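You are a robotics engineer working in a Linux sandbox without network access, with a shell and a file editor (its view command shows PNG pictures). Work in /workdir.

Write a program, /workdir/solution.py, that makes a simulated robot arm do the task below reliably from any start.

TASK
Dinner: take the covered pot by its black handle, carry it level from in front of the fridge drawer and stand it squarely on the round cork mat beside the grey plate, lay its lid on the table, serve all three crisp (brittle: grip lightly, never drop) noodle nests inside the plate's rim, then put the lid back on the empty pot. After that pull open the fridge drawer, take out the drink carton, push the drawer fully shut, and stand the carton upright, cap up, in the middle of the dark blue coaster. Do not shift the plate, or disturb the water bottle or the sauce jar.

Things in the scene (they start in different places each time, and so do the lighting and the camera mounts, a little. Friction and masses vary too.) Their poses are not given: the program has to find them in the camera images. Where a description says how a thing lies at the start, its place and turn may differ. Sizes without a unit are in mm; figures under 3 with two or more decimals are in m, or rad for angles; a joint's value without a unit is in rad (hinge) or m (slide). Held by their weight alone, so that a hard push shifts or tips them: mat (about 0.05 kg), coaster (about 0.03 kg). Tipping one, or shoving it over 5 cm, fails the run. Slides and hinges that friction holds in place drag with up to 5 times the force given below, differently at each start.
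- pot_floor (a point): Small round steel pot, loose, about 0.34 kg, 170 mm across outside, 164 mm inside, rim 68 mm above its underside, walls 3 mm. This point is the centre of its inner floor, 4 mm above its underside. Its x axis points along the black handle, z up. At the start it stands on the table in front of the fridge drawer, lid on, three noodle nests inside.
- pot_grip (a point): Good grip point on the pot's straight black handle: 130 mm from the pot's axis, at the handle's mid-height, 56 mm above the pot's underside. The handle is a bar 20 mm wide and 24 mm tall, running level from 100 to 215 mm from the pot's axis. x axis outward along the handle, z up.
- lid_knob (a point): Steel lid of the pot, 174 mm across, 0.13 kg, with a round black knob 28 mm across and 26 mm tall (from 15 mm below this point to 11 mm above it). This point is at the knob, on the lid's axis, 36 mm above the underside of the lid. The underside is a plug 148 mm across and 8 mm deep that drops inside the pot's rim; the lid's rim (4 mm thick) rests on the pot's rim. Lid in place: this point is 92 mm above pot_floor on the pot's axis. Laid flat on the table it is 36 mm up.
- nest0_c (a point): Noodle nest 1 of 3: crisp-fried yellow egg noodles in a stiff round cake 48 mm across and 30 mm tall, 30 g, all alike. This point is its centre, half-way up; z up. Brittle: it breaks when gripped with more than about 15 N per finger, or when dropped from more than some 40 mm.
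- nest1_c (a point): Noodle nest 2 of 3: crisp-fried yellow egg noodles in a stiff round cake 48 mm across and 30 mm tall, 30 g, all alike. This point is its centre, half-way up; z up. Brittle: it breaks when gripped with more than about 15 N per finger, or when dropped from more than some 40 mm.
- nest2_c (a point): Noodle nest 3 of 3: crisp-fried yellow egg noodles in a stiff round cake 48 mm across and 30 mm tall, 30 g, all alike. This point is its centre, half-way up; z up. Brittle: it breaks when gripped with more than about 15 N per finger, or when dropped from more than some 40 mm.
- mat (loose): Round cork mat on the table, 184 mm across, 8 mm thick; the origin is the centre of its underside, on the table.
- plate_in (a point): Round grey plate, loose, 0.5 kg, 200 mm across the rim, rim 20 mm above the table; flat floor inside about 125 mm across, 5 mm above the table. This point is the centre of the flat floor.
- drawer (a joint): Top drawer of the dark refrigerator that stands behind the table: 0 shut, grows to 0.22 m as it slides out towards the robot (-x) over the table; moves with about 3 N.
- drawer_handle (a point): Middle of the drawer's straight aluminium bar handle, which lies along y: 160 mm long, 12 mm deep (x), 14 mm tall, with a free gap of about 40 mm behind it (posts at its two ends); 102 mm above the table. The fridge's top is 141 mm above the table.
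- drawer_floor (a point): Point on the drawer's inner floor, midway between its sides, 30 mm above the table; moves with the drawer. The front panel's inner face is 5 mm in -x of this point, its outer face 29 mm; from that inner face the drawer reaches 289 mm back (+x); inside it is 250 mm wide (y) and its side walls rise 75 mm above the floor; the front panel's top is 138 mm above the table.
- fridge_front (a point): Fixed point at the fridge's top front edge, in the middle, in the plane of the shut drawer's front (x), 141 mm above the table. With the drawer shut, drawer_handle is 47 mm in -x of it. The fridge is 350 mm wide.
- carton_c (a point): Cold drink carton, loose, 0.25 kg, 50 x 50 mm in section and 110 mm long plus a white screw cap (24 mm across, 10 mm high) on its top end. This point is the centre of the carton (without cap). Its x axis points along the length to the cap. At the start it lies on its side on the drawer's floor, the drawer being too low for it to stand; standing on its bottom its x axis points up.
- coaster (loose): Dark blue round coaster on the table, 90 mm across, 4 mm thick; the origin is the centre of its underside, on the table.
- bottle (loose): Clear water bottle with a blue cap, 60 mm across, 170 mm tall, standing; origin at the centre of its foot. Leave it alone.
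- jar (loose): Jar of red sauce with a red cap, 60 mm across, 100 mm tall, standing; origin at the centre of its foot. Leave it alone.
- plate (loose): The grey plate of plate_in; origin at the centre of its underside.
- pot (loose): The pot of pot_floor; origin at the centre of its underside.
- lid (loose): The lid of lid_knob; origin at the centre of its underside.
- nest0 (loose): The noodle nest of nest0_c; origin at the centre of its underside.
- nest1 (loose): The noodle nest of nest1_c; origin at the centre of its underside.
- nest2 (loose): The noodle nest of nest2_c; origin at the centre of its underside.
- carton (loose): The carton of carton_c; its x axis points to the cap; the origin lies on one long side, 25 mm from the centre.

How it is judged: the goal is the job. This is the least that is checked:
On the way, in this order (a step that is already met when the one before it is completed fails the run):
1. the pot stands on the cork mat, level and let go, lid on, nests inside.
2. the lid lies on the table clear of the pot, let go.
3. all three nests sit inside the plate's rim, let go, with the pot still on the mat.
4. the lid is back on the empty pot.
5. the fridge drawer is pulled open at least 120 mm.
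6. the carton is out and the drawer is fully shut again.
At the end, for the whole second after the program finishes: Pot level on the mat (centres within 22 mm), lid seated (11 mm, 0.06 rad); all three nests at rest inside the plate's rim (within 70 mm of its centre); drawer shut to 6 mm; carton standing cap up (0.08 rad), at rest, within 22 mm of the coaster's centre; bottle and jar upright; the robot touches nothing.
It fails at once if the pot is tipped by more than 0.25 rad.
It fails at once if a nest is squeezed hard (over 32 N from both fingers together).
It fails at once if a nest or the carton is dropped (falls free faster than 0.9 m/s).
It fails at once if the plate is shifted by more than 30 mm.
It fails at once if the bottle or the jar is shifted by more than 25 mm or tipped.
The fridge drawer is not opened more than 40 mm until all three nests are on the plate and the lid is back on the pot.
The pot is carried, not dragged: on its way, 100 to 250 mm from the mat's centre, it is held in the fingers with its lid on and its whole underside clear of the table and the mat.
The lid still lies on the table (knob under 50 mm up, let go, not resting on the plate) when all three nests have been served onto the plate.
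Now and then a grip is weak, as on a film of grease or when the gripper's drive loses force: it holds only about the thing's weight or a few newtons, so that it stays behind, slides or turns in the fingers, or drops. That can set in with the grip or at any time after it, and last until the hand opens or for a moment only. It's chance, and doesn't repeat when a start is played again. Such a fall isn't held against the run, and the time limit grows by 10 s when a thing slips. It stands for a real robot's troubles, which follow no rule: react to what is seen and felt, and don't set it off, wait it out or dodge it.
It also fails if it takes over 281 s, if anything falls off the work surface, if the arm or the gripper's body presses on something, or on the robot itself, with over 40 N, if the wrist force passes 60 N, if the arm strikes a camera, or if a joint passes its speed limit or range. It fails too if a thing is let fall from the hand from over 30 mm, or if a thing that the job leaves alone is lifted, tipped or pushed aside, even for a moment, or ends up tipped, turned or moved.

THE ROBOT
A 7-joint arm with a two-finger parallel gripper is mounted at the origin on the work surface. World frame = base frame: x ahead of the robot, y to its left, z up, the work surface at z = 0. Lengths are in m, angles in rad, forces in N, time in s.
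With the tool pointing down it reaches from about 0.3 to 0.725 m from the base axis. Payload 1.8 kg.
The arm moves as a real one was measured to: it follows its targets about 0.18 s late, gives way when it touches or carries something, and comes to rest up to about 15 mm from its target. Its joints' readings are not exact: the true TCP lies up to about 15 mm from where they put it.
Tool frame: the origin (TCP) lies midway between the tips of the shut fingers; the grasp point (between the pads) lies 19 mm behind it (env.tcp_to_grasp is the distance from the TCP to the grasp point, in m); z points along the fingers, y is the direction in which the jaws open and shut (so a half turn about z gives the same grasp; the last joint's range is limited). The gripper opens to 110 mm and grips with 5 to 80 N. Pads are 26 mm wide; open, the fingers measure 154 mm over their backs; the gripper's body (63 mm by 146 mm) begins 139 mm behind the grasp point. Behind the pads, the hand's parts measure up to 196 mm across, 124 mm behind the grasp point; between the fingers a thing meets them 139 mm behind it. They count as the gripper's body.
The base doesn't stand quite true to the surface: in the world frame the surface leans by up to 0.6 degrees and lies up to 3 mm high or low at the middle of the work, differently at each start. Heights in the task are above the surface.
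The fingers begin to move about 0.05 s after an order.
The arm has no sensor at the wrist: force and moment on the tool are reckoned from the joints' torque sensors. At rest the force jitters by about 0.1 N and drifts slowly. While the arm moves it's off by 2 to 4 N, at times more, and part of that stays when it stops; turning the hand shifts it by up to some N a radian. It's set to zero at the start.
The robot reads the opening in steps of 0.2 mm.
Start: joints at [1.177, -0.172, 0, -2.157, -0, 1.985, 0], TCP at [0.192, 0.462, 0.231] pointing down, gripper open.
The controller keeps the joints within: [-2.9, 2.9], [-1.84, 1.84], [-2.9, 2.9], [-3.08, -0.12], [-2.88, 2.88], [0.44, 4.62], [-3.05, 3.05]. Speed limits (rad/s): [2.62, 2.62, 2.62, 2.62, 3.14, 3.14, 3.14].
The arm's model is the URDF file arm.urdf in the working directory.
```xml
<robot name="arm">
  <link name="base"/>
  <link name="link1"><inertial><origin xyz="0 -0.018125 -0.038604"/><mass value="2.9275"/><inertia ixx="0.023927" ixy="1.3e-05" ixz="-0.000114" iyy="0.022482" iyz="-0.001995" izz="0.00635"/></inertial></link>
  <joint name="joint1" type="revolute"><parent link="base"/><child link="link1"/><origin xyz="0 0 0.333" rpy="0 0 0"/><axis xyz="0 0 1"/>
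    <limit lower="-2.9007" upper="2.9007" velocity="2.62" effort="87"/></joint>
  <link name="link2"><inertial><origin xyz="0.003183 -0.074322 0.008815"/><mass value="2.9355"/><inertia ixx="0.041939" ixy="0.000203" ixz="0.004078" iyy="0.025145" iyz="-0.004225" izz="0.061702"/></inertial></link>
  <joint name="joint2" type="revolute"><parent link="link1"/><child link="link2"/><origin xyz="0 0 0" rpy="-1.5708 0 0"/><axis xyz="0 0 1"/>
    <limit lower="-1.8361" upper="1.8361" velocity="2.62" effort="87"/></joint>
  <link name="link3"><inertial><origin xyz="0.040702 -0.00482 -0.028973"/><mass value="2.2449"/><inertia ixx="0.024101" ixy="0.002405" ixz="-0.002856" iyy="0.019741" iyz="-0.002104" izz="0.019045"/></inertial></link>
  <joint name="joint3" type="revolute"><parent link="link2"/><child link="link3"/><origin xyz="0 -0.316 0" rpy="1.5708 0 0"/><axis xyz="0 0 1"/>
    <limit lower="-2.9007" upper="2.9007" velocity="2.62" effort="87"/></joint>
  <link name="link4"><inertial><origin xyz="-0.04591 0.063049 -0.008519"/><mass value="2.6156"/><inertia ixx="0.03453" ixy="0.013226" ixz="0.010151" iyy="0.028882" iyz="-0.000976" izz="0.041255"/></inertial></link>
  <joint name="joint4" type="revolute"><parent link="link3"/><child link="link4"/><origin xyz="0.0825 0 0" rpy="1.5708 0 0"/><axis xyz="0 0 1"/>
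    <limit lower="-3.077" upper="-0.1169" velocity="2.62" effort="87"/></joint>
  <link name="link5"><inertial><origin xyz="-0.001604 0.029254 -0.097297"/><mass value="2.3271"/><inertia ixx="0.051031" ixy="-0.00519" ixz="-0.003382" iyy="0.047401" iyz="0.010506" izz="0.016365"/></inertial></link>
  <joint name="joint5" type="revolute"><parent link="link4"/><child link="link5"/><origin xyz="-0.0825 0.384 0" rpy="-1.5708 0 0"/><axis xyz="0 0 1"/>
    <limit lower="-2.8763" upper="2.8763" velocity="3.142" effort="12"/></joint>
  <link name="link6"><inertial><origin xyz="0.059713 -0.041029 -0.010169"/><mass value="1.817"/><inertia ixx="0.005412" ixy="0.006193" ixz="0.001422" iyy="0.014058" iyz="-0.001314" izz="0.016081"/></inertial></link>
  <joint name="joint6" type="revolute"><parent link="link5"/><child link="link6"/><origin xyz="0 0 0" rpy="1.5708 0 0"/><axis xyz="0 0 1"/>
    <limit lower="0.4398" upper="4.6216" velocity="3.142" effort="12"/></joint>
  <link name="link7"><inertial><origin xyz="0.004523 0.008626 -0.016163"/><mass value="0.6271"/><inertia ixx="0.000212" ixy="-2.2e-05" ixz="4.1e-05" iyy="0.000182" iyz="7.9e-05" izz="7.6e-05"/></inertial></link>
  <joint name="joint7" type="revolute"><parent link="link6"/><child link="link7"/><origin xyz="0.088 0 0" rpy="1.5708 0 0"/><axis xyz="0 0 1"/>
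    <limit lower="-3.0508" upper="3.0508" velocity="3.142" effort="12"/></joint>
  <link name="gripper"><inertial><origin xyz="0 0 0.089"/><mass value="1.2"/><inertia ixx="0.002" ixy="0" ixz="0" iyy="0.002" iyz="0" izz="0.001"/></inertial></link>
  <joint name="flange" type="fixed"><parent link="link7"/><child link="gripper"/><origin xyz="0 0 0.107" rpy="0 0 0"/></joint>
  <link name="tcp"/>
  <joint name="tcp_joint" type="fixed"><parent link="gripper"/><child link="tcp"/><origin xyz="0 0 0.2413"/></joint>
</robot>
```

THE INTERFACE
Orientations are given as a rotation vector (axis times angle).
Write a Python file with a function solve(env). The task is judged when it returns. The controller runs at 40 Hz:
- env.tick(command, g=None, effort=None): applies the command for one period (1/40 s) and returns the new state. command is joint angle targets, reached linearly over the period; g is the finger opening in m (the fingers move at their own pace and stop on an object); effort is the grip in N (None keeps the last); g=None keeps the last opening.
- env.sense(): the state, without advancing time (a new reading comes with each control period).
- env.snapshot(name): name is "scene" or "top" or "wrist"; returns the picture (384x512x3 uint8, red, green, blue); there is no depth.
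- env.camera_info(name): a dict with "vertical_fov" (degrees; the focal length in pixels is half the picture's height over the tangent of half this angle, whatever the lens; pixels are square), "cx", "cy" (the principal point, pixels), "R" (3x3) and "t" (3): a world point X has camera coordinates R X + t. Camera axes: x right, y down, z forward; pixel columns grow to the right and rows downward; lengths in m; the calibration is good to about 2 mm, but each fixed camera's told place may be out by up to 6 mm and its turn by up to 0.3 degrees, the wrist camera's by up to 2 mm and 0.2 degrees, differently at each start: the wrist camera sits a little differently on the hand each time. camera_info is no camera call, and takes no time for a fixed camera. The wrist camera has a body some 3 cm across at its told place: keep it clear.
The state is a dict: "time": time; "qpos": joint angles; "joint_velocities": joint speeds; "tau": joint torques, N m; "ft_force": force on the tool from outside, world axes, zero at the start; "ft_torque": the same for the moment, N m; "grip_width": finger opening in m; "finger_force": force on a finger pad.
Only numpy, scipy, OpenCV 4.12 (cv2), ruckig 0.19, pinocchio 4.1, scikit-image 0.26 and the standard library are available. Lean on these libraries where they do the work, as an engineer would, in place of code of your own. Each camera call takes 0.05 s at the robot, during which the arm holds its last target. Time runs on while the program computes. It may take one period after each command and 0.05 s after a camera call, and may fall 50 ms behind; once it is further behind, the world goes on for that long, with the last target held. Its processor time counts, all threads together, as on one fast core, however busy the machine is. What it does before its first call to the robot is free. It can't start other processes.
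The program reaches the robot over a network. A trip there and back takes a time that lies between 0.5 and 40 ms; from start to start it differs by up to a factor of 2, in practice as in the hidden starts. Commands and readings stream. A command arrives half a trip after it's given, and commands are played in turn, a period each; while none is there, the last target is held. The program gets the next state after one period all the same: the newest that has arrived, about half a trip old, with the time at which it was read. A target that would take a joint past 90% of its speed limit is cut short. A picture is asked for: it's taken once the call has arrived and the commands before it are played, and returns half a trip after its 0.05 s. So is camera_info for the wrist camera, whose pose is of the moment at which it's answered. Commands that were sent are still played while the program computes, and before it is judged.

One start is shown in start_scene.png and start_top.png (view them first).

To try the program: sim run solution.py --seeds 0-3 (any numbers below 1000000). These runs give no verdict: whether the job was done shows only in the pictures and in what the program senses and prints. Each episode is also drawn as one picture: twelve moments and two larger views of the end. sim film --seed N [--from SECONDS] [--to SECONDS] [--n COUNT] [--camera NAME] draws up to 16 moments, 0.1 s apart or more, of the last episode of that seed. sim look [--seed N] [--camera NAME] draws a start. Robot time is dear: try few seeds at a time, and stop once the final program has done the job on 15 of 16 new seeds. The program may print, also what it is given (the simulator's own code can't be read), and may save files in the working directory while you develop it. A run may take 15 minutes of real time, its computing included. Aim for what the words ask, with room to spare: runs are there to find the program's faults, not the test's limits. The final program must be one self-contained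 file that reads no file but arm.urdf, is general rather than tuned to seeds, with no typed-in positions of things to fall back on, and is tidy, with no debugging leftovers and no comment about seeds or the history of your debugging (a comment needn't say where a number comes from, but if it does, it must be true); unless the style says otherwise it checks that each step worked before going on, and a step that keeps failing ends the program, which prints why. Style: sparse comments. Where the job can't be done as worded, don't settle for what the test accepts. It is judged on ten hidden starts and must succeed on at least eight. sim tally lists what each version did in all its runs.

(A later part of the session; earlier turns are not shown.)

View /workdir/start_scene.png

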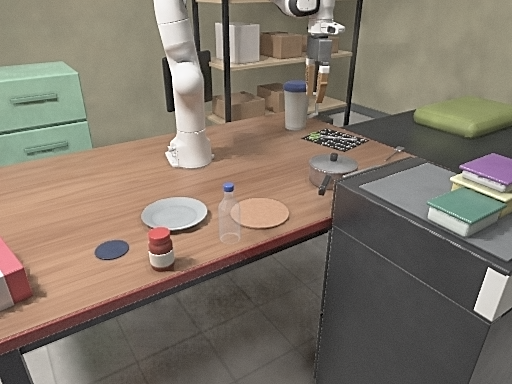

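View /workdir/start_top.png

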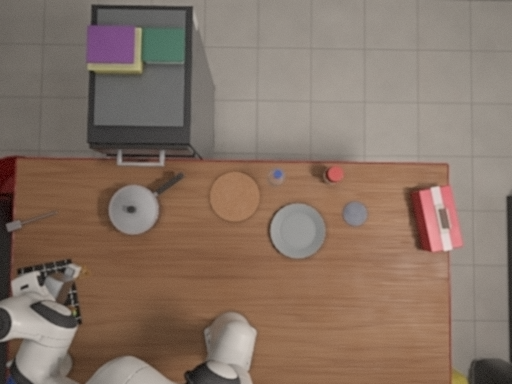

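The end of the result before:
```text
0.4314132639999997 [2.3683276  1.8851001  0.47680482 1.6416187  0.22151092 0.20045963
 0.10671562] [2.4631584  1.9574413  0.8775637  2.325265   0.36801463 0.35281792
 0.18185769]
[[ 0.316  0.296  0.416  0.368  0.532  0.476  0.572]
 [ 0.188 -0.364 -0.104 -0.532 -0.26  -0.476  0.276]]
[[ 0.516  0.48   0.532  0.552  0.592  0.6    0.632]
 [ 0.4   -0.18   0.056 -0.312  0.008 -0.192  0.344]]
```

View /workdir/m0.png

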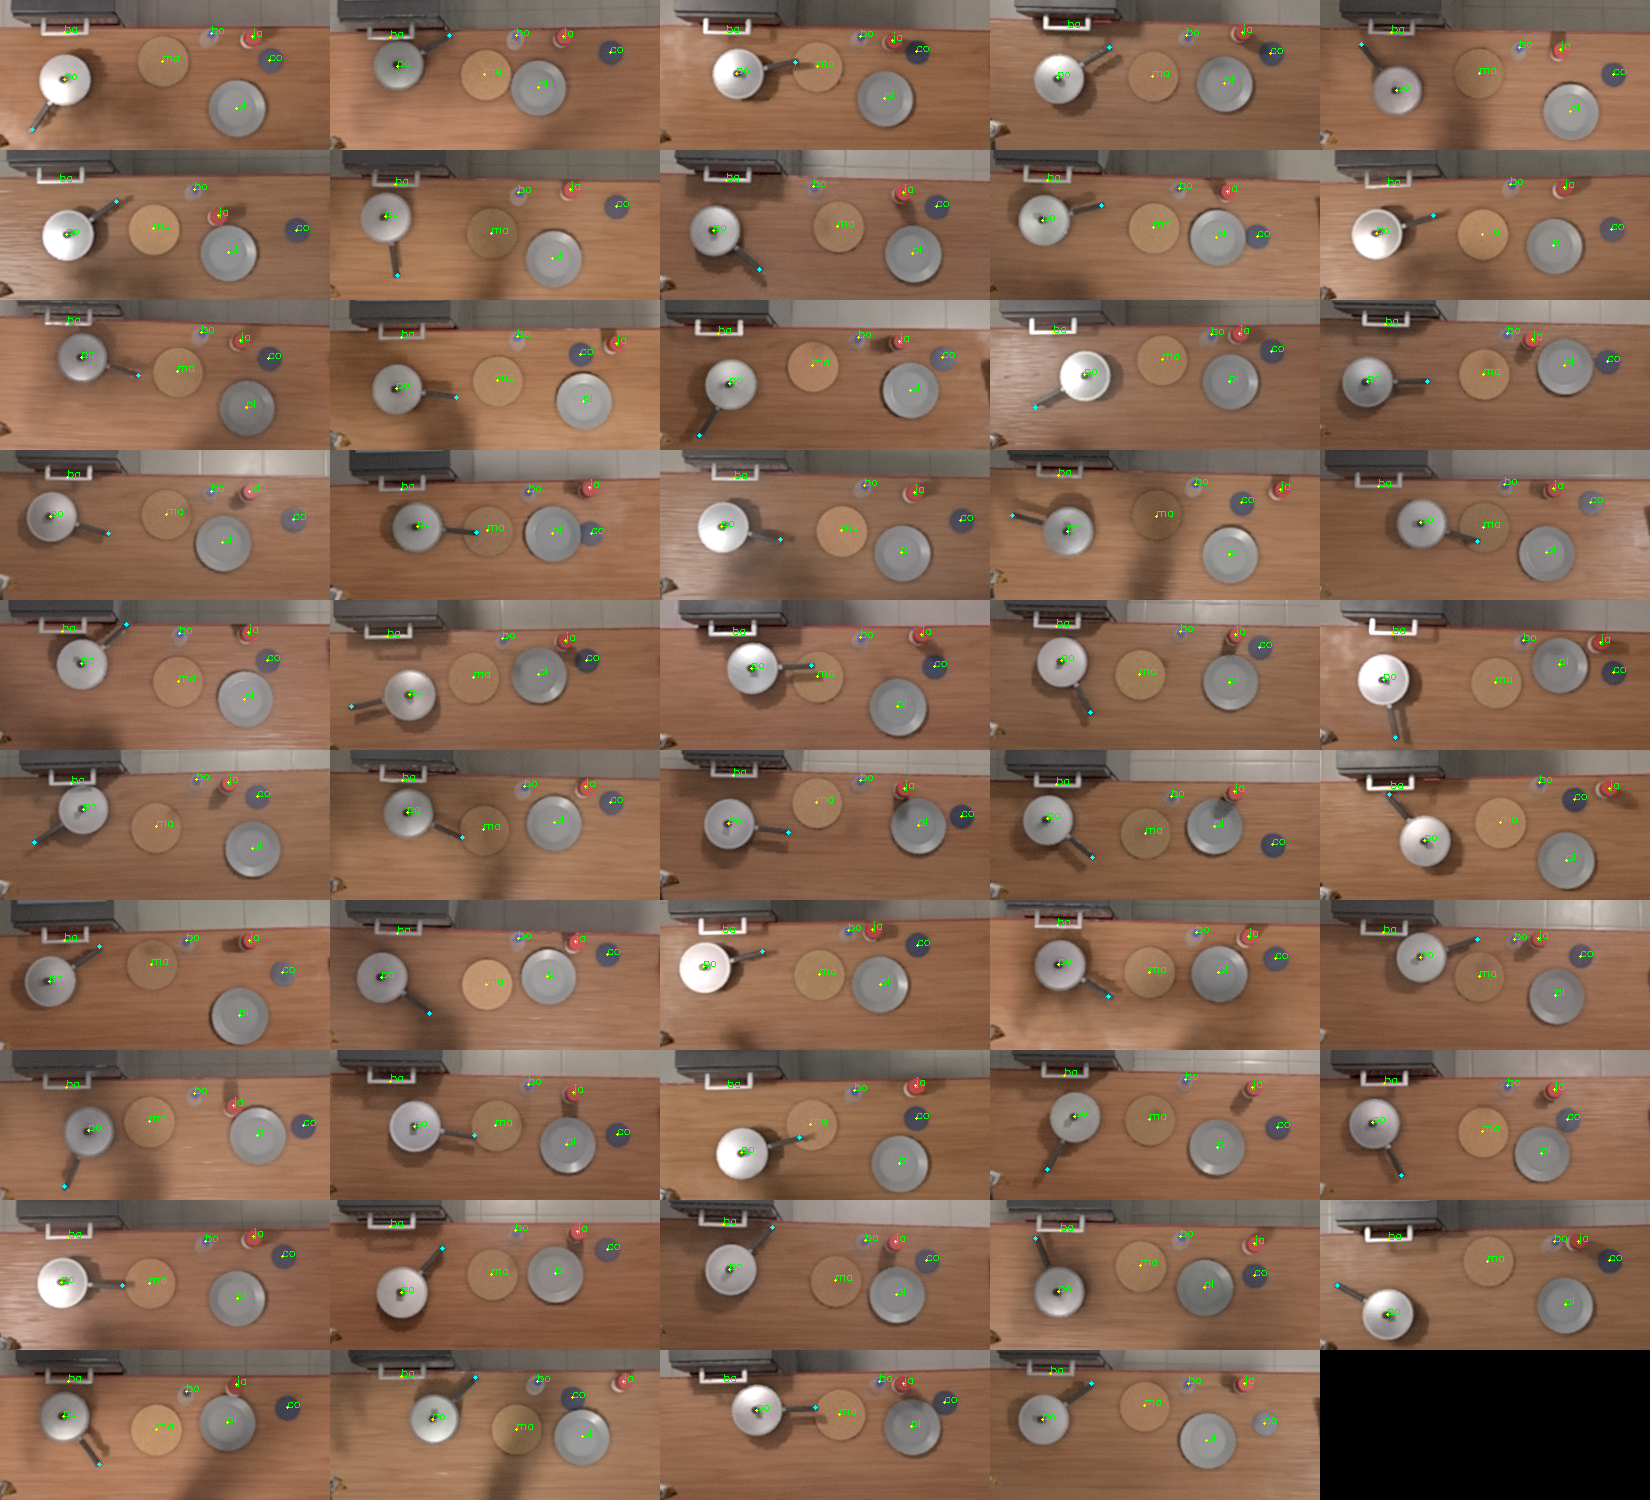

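```bash
cd /workdir; python3 - <<'E'
s=open('dev/a_core.py').read()
s=s.replace('''def swing(a, b, u):
    """Poses from a to b, passing round the base rather than across it."""
    u = np.asarray(u)
    out = a + (b - a) * u[:, None]
''','''def straight(a, b, u):
    return a + (b - a) * u[:, None]


def swing(a, b, u):
    """Poses from a to b, passing round the base rather than across it."""
    out = straight(a, b, u)
''')
s=s.replace("accel=0.9, arc=False, stop=None","accel=0.9, way=straight, stop=None")
s=s.replace("np.diff(swing(at, goal, u) if arc else at + change * u[:, None], axis=0)","np.diff(way(at, goal, u), axis=0)")
s=s.replace('''    return np.vstack([points @ rotation(hand).T + hand[:3] for hand in np.atleast_2d(hands)])


def clearance(points, obstacles):
    return min(distance(points).min() for distance in obstacles)
''','''    return np.array([points @ rotation(hand).T + hand[:3] for hand in np.atleast_2d(hands)])


def distances(points, obstacles):
    return np.min([distance(points) for distance in obstacles], 0)


def clearance(points, obstacles):
    return distances(points, obstacles).min()


def in_hand(points, hand):
    return (points - hand[:3]) @ rotation(hand)
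''')
open('dev/a_core.py','w').write(s)
E
cat > dev/c_job.py <<'E'
# ---------------------------------------------------------------- the job

POT_GRIP = 0.120
POT_CARRY = 0.026
TIP_BELOW_HANDLE = 0.020
KNOB_TIP = 0.023
BAR_TIP = 0.014


def about_pot(a, b, u):
    """Hand poses that take the held pot's centre along a straight line."""
    out = straight(a, b, u)
    out[:, :3] += POT_GRIP * (straight(unit(a[3]), unit(b[3]), u) - unit(out[:, 3]))
    return out


class Dinner:
    """Places are the centres of the things' undersides, as the wrist camera last saw them."""

    def __init__(self, env):
        self.env = env
        self.arm = Arm(env)
        self.lens = env.camera_info("wrist")
        tip, R = self.arm.frame()
        self.mount_R = np.array(self.lens["R"]) @ R
        self.mount_at = R.T @ (-np.array(self.lens["R"]).T @ self.lens["t"] - tip)
        top = self.top_view()
        rough = survey(top)
        self.pot, self.plate, self.mat, self.coaster, self.bottle, self.jar, self.bar = (
            rough[name] for name in ("pot", "plate", "mat", "coaster", "bottle", "jar", "bar"))
        self.heading = handle_heading(top, self.pot)
        self.table = Plan(top, np.array([0.3, 0, 0]), 0.8, 0.005)
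        self.room_map = self.map_room(top)
        self.top_shift = np.zeros(3)
        self.drawer_out = 0.0
        self.lid = None

    # ---- looking

    def top_view(self):
        lens = self.env.camera_info("top")
        R = np.array(lens["R"])
        return View(self.env.snapshot("top"), lens, R, -R.T @ lens["t"])

    def look(self):
        self.arm.settle()
        image = self.env.snapshot("wrist")
        tip, R = self.arm.frame(np.array(self.env.sense()["qpos"]))
        view = View(image, self.lens, self.mount_R @ R.T, tip + R @ self.mount_at)
        view.hide_hand(tip, R, self.arm.width)
        return view

    def look_at(self, place, height, yaw=None):
        """Picture with the place clear of the fingers, their tips the given height above it."""
        if yaw is None:
            yaw = bearing(place) + np.clip(self.arm.hand[3] - bearing(place), -1.2, 1.2)
        self.travel(pose(place - 0.045 * unit(yaw) + height * UP, yaw))
        return self.look()

    def locate(self, name, view, place, radius, height, reach=0.04):
        centre = find_circle(view, place + height * UP, radius, reach)
        if centre is None:
            raise Retry(f"the {name} is not where it should be")
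        return centre - height * UP

    # ---- getting about

    def map_room(self, top):
        """Distance from every table cell to the nearest one that is not bare wood, the pot apart."""
        table = self.table
        bare = table.clear & (table.warm > 0.07) & (table.green > -0.14)
        for z in (0, POT_RIM):
            bare |= distances(top.at_height(table.points, z), self.pot_shape(self.pot, self.heading)) < 0.02
        bare = cv2.morphologyEx(bare.astype(np.uint8), cv2.MORPH_CLOSE, np.ones((2, 2)))
        return cv2.distanceTransform(bare, cv2.DIST_L2, 5) * table.cell

    def room(self, points):
        cells = np.round((points - self.top_shift - self.table.points[0, 0]) / self.table.cell).astype(int)
        cells = np.clip(cells, 0, len(self.room_map) - 1)
        return self.room_map[cells[..., 0], cells[..., 1]]

    @staticmethod
    def pot_shape(pot, heading):
        return [post(pot, LID_R, pot[2] + LID_ON_POT + LID_RIM + 0.008),
                block(pot + 0.15 * unit(heading), 0.135, HANDLE_W, pot[2] + POT_RIM, heading)]

    def fridge_shape(self, out):
        """The fridge with its drawer, as a hollow box, pulled out this far."""
        x, y, z = np.eye(3)
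        bar, base = self.bar - out * x, self.bar[2]
        shape = [block(self.bar + (BAR_TO_FRONT + 0.25) * x, 0.5 - 2 * PANEL_T * (out > 0), FRIDGE_W, base + FRIDGE_H),
                 block(bar + 0.02 * x, 0.052, BAR_L, base + BAR_Z + 0.007),
                 block(bar + (BAR_TO_FRONT + PANEL_T / 2) * x, PANEL_T, FRIDGE_W, base + FRIDGE_H)]
        return shape + [block(bar + 0.22 * x + side * (DRAWER_W / 2 + 0.005) * y, 0.3, 0.01, base + DRAWER_WALL)
                        for side in (-1, 1)]

    def fixtures(self):
        return [post(self.bottle, BOTTLE_R, BOTTLE_H + 0.005), post(self.jar, BOTTLE_R, JAR_H + 0.005),
                post(np.zeros(3), 0.13, 0.5)] + self.fridge_shape(self.drawer_out)

    def obstacles(self):
        things = self.fixtures() + self.pot_shape(self.pot, self.heading)
        things.append(post(self.plate, PLATE_R, self.plate[2] + PLATE_FLOOR + NEST_H))
        if self.lid is not None:
            things += [post(self.lid, LID_R, self.lid[2] + 0.02), post(self.lid, KNOB_R, self.lid[2] + KNOB_TOP)]
        return things

    def travel(self, goal, load=np.zeros((0, 3)), speed=0.4, stop=None):
        """Go to the goal, no higher than it takes to keep hand and load clear on the way."""
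        arm, obstacles = self.arm, self.obstacles()
        points = np.vstack([hand_points(max(arm.opening, arm.width)), load])
        for rise in np.arange(0, 0.3, 0.02):
            ends = np.array([arm.hand, goal])
            ends[:, 2] = np.maximum(ends[:, 2], ends[:, 2].min() + rise)
            if clearance(placed(points, swing(*ends, np.linspace(0, 1, 16))), obstacles) > 0.02:
                break
        return arm.move(*ends, goal, speed=speed, way=swing, stop=stop)

    def free_spot(self, radius, nearest, keep_off=(), reach=(0.37, 0.6)):
        """The reachable place closest to `nearest` with this much bare table round it."""
        spots = grid(np.arange(0.05, 0.65, 0.015), np.arange(-0.6, 0.6, 0.015), [0.0])
        spots = spots[(span(spots) > reach[0]) & (span(spots) < reach[1])]
        others = self.obstacles() + [post(self.mat, MAT_R, 1), *keep_off]
        short = np.maximum(radius - np.minimum(self.room(spots), distances(spots, others)), 0)
        best = np.argmin(span(spots, nearest) + 50 * short)
        if short[best] > 0.02:
            raise Failed("there is no free place on the table")
        return spots[best] + self.table_height(spots[best]) * UP

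    def table_height(self, place):
        known = np.array([self.bar, self.mat, self.plate])
        return np.average(known[:, 2], weights=1 / (span(known, place) + 0.02) ** 2)

    def attempt(self, name, action):
        """Repeat an action, each try starting from what is seen, until it goes through."""
        for _ in range(TRIES):
            try:
                return action()
            except Retry as trouble:
                reason = str(trouble)
                print(f"{self.arm.state['time']:.0f} s, {name}: {reason}")
        raise Failed(f"could not {name}: {reason}")

    # ---- the pot

    def take_bearings(self):
        view = self.look_at((self.pot + self.mat + self.bar) / 3 * [0, 1, 0] + [self.pot[0], 0, 0], 0.29, 0.0)
        mat = self.locate("mat", view, self.mat, MAT_R, MAT_H, 0.05)
        self.top_shift, self.mat = mat - self.mat, mat
        for place in (self.pot, self.plate, self.coaster, self.bottle, self.jar, self.bar):
            place += self.top_shift
        self.find_pot(view)
        self.bar[2] = self.pot[2]
        self.bar = self.find_bar(view, self.bar)

    def find_pot(self, view, reach=0.04):
        self.pot = self.locate("pot", view, self.pot, LID_R, LID_ON_POT + LID_RIM, reach)
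        self.lid = self.pot + LID_ON_POT * UP

    def pot_route(self):
        """Hand poses that take the pot to the mat with the most room and leave its handle out of the way."""
        start = raised(self.arm.hand, POT_CARRY)
        outline = [rim_points(self.pot + z * UP, LID_R, 20) for z in (-0.015, 0.075)]
        handle = self.pot + POT_RIM * UP + np.outer(np.linspace(0.1, HANDLE_TO + 0.01, 6), unit(self.heading))
        points = np.vstack([in_hand(np.vstack(outline + [handle]), self.arm.hand), hand_points(HANDLE_W)[::5]])
        obstacles = self.fixtures() + [post(self.plate, PLATE_R - 0.03, PLATE_RIM)]
        later = self.fridge_shape(DRAWER_TRAVEL) + [post(self.plate, PLATE_R + 0.02, 1), post(self.bottle, 0.06, 1)]

        def holding(centre, yaw):
            return pose(centre * [1, 1, 0] - POT_GRIP * unit(yaw) + start[2] * UP, yaw)

        def cost(route):
            hands = np.vstack([about_pot(a, b, np.linspace(0.1, 1, 7)) for a, b in zip([start] + route, route)])
            gaps = distances(placed(points, hands), obstacles).min(1)
            gaps = np.minimum(gaps, self.room(hands[:, :3] + POT_GRIP * unit(hands[:, 3])) - 0.02)
            reach = np.maximum(np.abs(span(hands) - 0.52) - 0.18, 0)
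            twist = np.maximum(np.abs(hands[:, 3] - bearing(hands)) - 2.8, 0)
            length = np.linalg.norm(np.diff(np.vstack([start, hands]), axis=0) * [1, 1, 1, 0.1, 0], axis=1).sum()
            return 1000 * np.sum(np.maximum(0.04 - gaps, 0) ** 2 + reach ** 2) + 10 * twist.sum() + length

        def end_cost(end):
            tip = self.mat + np.outer(np.linspace(0.12, HANDLE_TO, 5), -unit(end[3]))
            return (1000 * max(0.04 - clearance(tip, later), 0) ** 2 + 20 * max(0.34 - span(end), 0)
                    + 0.03 * abs(end[3] - start[3]) + 0.03 * abs(end[3]))

        ends = sorted((holding(self.mat, yaw) for yaw in np.linspace(-1.6, 1.6, 17)), key=end_cost)[:4]
        vias = [self.pot + (self.mat - self.pot) * share - [back, 0, 0]
                for share, back in product((0, 0.25, 0.5), (0, 0.04, 0.09))]
        routes = [[holding(via, start[3] + (end[3] - start[3]) * share), end]
                  for end, via, share in product(ends, vias, (0, 0.3, 0.7))]
        return min(routes, key=lambda route: cost(route) + end_cost(route[-1]))

    def held_pot(self, expected):
        """Underside's centre of the pot in the hand, and how far it droops (rad)."""
        view = self.look()
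        tip, R = self.arm.frame()
        centre, share = fit_circle(view, tip + R @ expected, LID_R, (0.012, 0.006, 0.003))
        if share < 0.2:
            return None
        return R.T @ (centre - tip)

    def grip_pot(self):
        arm = self.arm
        arm.opening = 0.09
        yaw = near_yaw(self.heading + np.pi, self.pot + POT_GRIP * unit(self.heading))
        self.travel(pose(self.pot + 0.07 * unit(self.heading) + 0.17 * UP, yaw))
        view = self.look()
        self.find_pot(view, 0.06)
        self.heading = handle_heading(view, self.pot, self.heading, 0.3)
        grip = pose(self.pot + POT_GRIP * unit(self.heading) + (HANDLE_Z - TIP_BELOW_HANDLE) * UP,
                    yaw + wrap(self.heading + np.pi - yaw))
        arm.opening = 0.046
        arm.move(raised(grip, 0.11), raised(grip, 0.045))
        arm.settle(0.002)
        if arm.probe(grip, 8, speed=0.08):
            self.let_go(0.046)
            raise Retry("the fingers met something above the handle")
        arm.settle()
        if not arm.grip(HANDLE_W, 80):
            self.let_go(0.046)
            raise Retry("the handle is not between the fingers")

    def let_go(self, opening, rise=0.1):
        self.arm.release(opening)
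        self.arm.move(raised(self.arm.hand, rise))

    def carry_pot(self):
        arm = self.arm
        self.grip_pot()
        route = self.pot_route()
        standing = arm.hand.copy()
        level = in_hand(self.pot + (LID_ON_POT + LID_RIM) * UP, standing)
        print("DBG level", level, self.held_pot(level), arm.wrench(12), route)
        arm.move(raised(standing, POT_CARRY), speed=0.06, accel=0.3)
        print("DBG lifted", self.held_pot(level), arm.wrench(12))
        arm.move(*route, speed=0.18, accel=0.4, way=about_pot)
        print("DBG carried", self.held_pot(level), arm.wrench(12))
        goal = arm.hand.copy()
        goal[2] = self.mat[2] + MAT_H + HANDLE_Z - TIP_BELOW_HANDLE
        touched = arm.probe(raised(goal, -0.008), 6, speed=0.02)
        print("DBG down", touched, arm.tip - goal[:3])
        self.let_go(0.05)
        self.pot, self.heading = self.mat + MAT_H * UP, goal[3] + np.pi
        self.lid = self.pot + LID_ON_POT * UP

    def find_bar(self, view, guess, reach=0.04):
        plan = Plan(view, guess + BAR_Z * UP, 0.11 + reach, 0.0015)
        place, value = plan.best(bar_score(plan), span(plan.points, guess) < reach)
        print("DBG bar", place, value)
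        if value < 0.03:
            raise Retry("the drawer's handle is not to be seen")
        return place - BAR_Z * UP

    def run(self):
        arm = self.arm
        self.attempt("find the mat", self.take_bearings)
        self.attempt("carry the pot", self.carry_pot)
        arm.opening = OPEN
        view = self.look_at(self.pot, 0.2)
        self.find_pot(view)
        print("DBG pot", self.pot, self.mat)
        grip = pose(self.lid + KNOB_TIP * UP, arm.hand[3])
        arm.opening = 0.06
        arm.move(raised(grip, 0.05))
        self.look()
        arm.probe(grip, 6, 0.06)
        arm.settle()
        print("DBG grip", arm.grip(0.028, 40), arm.width)
        self.look()
        spot = self.free_spot(LID_R + 0.03, self.pot)
        arm.move(raised(grip, 0.03))
        self.look()
        over = pose(spot * [1, 1, 0] + arm.hand[2] * UP, grip[3])
        down = pose(spot + KNOB_TIP * UP, grip[3])
        arm.move(over, raised(down, 0.015))
        self.look()
        print("DBG lid down", arm.probe(raised(down, -0.008), 3.5, 0.02), arm.tip - down[:3])
        self.let_go(0.06)
        self.lid = spot
        arm.opening = OPEN
        self.look_at(self.lid, 0.17)
        self.look_at(self.pot, 0.2)
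        arm.opening = 0.06
        arm.move(pose(self.pot + 0.1 * UP, 0))
        self.look()
        self.top_view()
        # lid back
        self.travel(raised(down, 0.06))
        arm.probe(down, 6, 0.06)
        arm.settle()
        arm.grip(0.028, 40)
        arm.move(over, raised(grip, 0.03), raised(grip, 0.012))
        self.look()
        print("DBG lid on", arm.probe(raised(grip, -0.008), 3.5, 0.02), arm.tip - grip[:3])
        self.let_go(0.06)
        self.lid = self.pot + LID_ON_POT * UP
        arm.opening = OPEN
        self.travel(pose(self.bar + 0.2 * UP, np.pi / 2))
        self.bar = self.find_bar(self.look(), self.bar)
        grip = pose(self.bar + (BAR_Z - BAR_TIP) * UP, np.pi / 2)
        arm.opening = 0.028
        arm.move(raised(grip, 0.035))
        self.look()
        print("DBG bar touch", arm.probe(grip, 6, 0.05))
        arm.settle()
        print("DBG grip", arm.grip(0.012, 50), arm.width)
        arm.move(grip - [0.21, 0, 0, 0, 0], speed=0.1)
        self.look()
        self.let_go(0.028)
        self.drawer_out = 0.21
        arm.opening = OPEN
        self.look()
        self.look_at(self.bar + [-0.04, 0, 0], 0.25, 0.0)
        self.top_view()
        self.look_at(self.bar + [-0.04, 0, 0], 0.2, np.pi / 2)


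def solve(env):
    try:
        Dinner(env).run()
    except Failed as reason:
        print("Stopped:", reason)
E
cat > dev/z_log.py <<'E'


_solve = solve
def solve(env):
    import pickle, sys, hashlib, traceback
    log = dict(t=[], views=[], marks=[]); name = []
    def save():
        if name: pickle.dump(log, open(f"log/{name[0]}.pkl", "wb"))
    vi, st, hh = View.__init__, Arm.step, View.hide_hand
    def init(s, im, lens, R, o):
        vi(s, im, lens, R, o)
        if not name:
            name.append(hashlib.md5(np.round(R, 5).tobytes()).hexdigest()[:6]); print("LOG", name[0])
        f = sys._getframe(2); who = []
        while f and len(who) < 3: who.append(f.f_code.co_name); f = f.f_back
        log['views'].append(dict(im=im, lens=dict(lens), R=R, o=o, t=env.sense()['time'], who=who, hand=None))
        pickle.dump(log['views'][-1], open(f"log/{name[0]}_v.pkl", "ab" if len(log['views']) > 1 else "wb"))
    def hide(s, *a):
        hh(s, *a); log['views'][-1]['hand'] = a
    def step(s, hand=None):
        st(s, hand); x = s.state
        log['t'].append(np.r_[x['time'], x['qpos'], s.hand, s.tip, x['ft_force'], x['ft_torque'], x['grip_width'], x['finger_force'], s.opening, s.effort, s.trim])
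        if len(log['t']) % 80 == 0: np.save(f"log/{name[0]}_t.npy", np.array(log['t'], np.float32)) if len(log['t']) % 400 == 0 else None
    View.__init__, Arm.step, View.hide_hand = init, step, hide
    np.set_printoptions(precision=4, suppress=True, linewidth=200)
    try: _solve(env)
    except Exception: print(traceback.format_exc())
    finally: save()
E
cat > dev/build.sh <<'E'
cd /workdir; cat dev/a_core.py dev/b_vision.py dev/c_job.py dev/z_log.py > dev/run.py; cat dev/a_core.py dev/b_vision.py dev/c_job.py | grep -v 'DBG' > solution.py
E
cat > dev/show.py <<'E'
import sys,pickle,cv2,numpy as np
sys.path.insert(0,'dev'); from plot import plot
L=pickle.load(open(f'log/{sys.argv[1]}.pkl','rb'))
if sys.argv[2]=='v':
    idx=eval(sys.argv[3]) if len(sys.argv)>3 else range(len(L['views'])); ims=[]
    for i in idx:
        v=L['views'][i]; im=v['im'][...,::-1].copy(); cv2.putText(im,f"{i} {v['t']:.1f} {' '.join(v['who'][:2])}",(4,378),0,.55,(0,255,255)); ims.append(im)
    n=3 if len(ims)<=9 else 4 if len(ims)<=16 else 6
    while len(ims)%n: ims.append(ims[0]*0)
    m=np.vstack([np.hstack(ims[i:i+n]) for i in range(0,len(ims),n)]); k=min(1,1900/m.shape[1]); cv2.imwrite('m0.png',cv2.resize(m,None,fx=k,fy=k,interpolation=cv2.INTER_AREA))
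else:
    T=np.array(L['t']); a,b=(float(x) for x in sys.argv[3:5]); T=T[(T[:,0]>a)&(T[:,0]<b)]
    plot(T[:,0],[('hand',T[:,8:11]),('err mm',(T[:,13:16]-T[np.maximum(np.arange(len(T))-3,0),8:11])*1000,(-8,8)),('F',T[:,16:19]),('T',T[:,19:22]),('w,ff',np.c_[T[:,22]*1000,T[:,23],T[:,25]]),('q',T[:,1:8])],'m1.png',W=1800,H=220)
E
sh dev/build.sh; sim run dev/run.py --seeds 1
```

```text
seed 1: ran (61.34 s, 0.44 s of it while the program computed)
  peaks (forces smoothed over 0.04 s; joint_speed as a share of its limit): {'wrist_N': 12.57, 'joint_speed': 0.58}
  printed:
    LOG 4a0c50
    DBG bar [0.6023 0.3246 0.1064] 0.14103058
    DBG level [ 0.12   0.    -0.036] [ 0.1213 -0.0016 -0.0366] [ 3.1967  3.4485  0.6139  0.2137 -0.3426 -0.3131] [array([0.3884, 0.0289, 0.0657, 1.5102, 0.    ]), array([ 0.3496, -0.0267,  0.0657,  0.2   ,  0.    ])]
    DBG lifted [ 0.1206 -0.002  -0.022 ] [ 1.3975  2.8742 -4.651  -0.3768 -0.2473 -0.1431]
    DBG carried [ 0.1206 -0.0033 -0.0266] [-3.6192  2.1076 -2.6967  0.199   0.3939  0.2209]
    DBG down True [ 0.0031 -0.0004  0.0013]
    DBG pot [ 0.4708 -0.0027  0.0128] [ 0.4673 -0.0029  0.0031]
    DBG grip True 0.023326000000000003
    DBG lid down True [0.0007 0.0003 0.0007]
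    DBG lid on True [ 0.0015 -0.0002 -0.0022]
    DBG bar [0.5978 0.3171 0.1064] 0.16059881
    DBG bar touch False
    DBG grip True 0.007848
seed 1 drawn, picture: /workdir/pics/film_4_1.png
1 run
```

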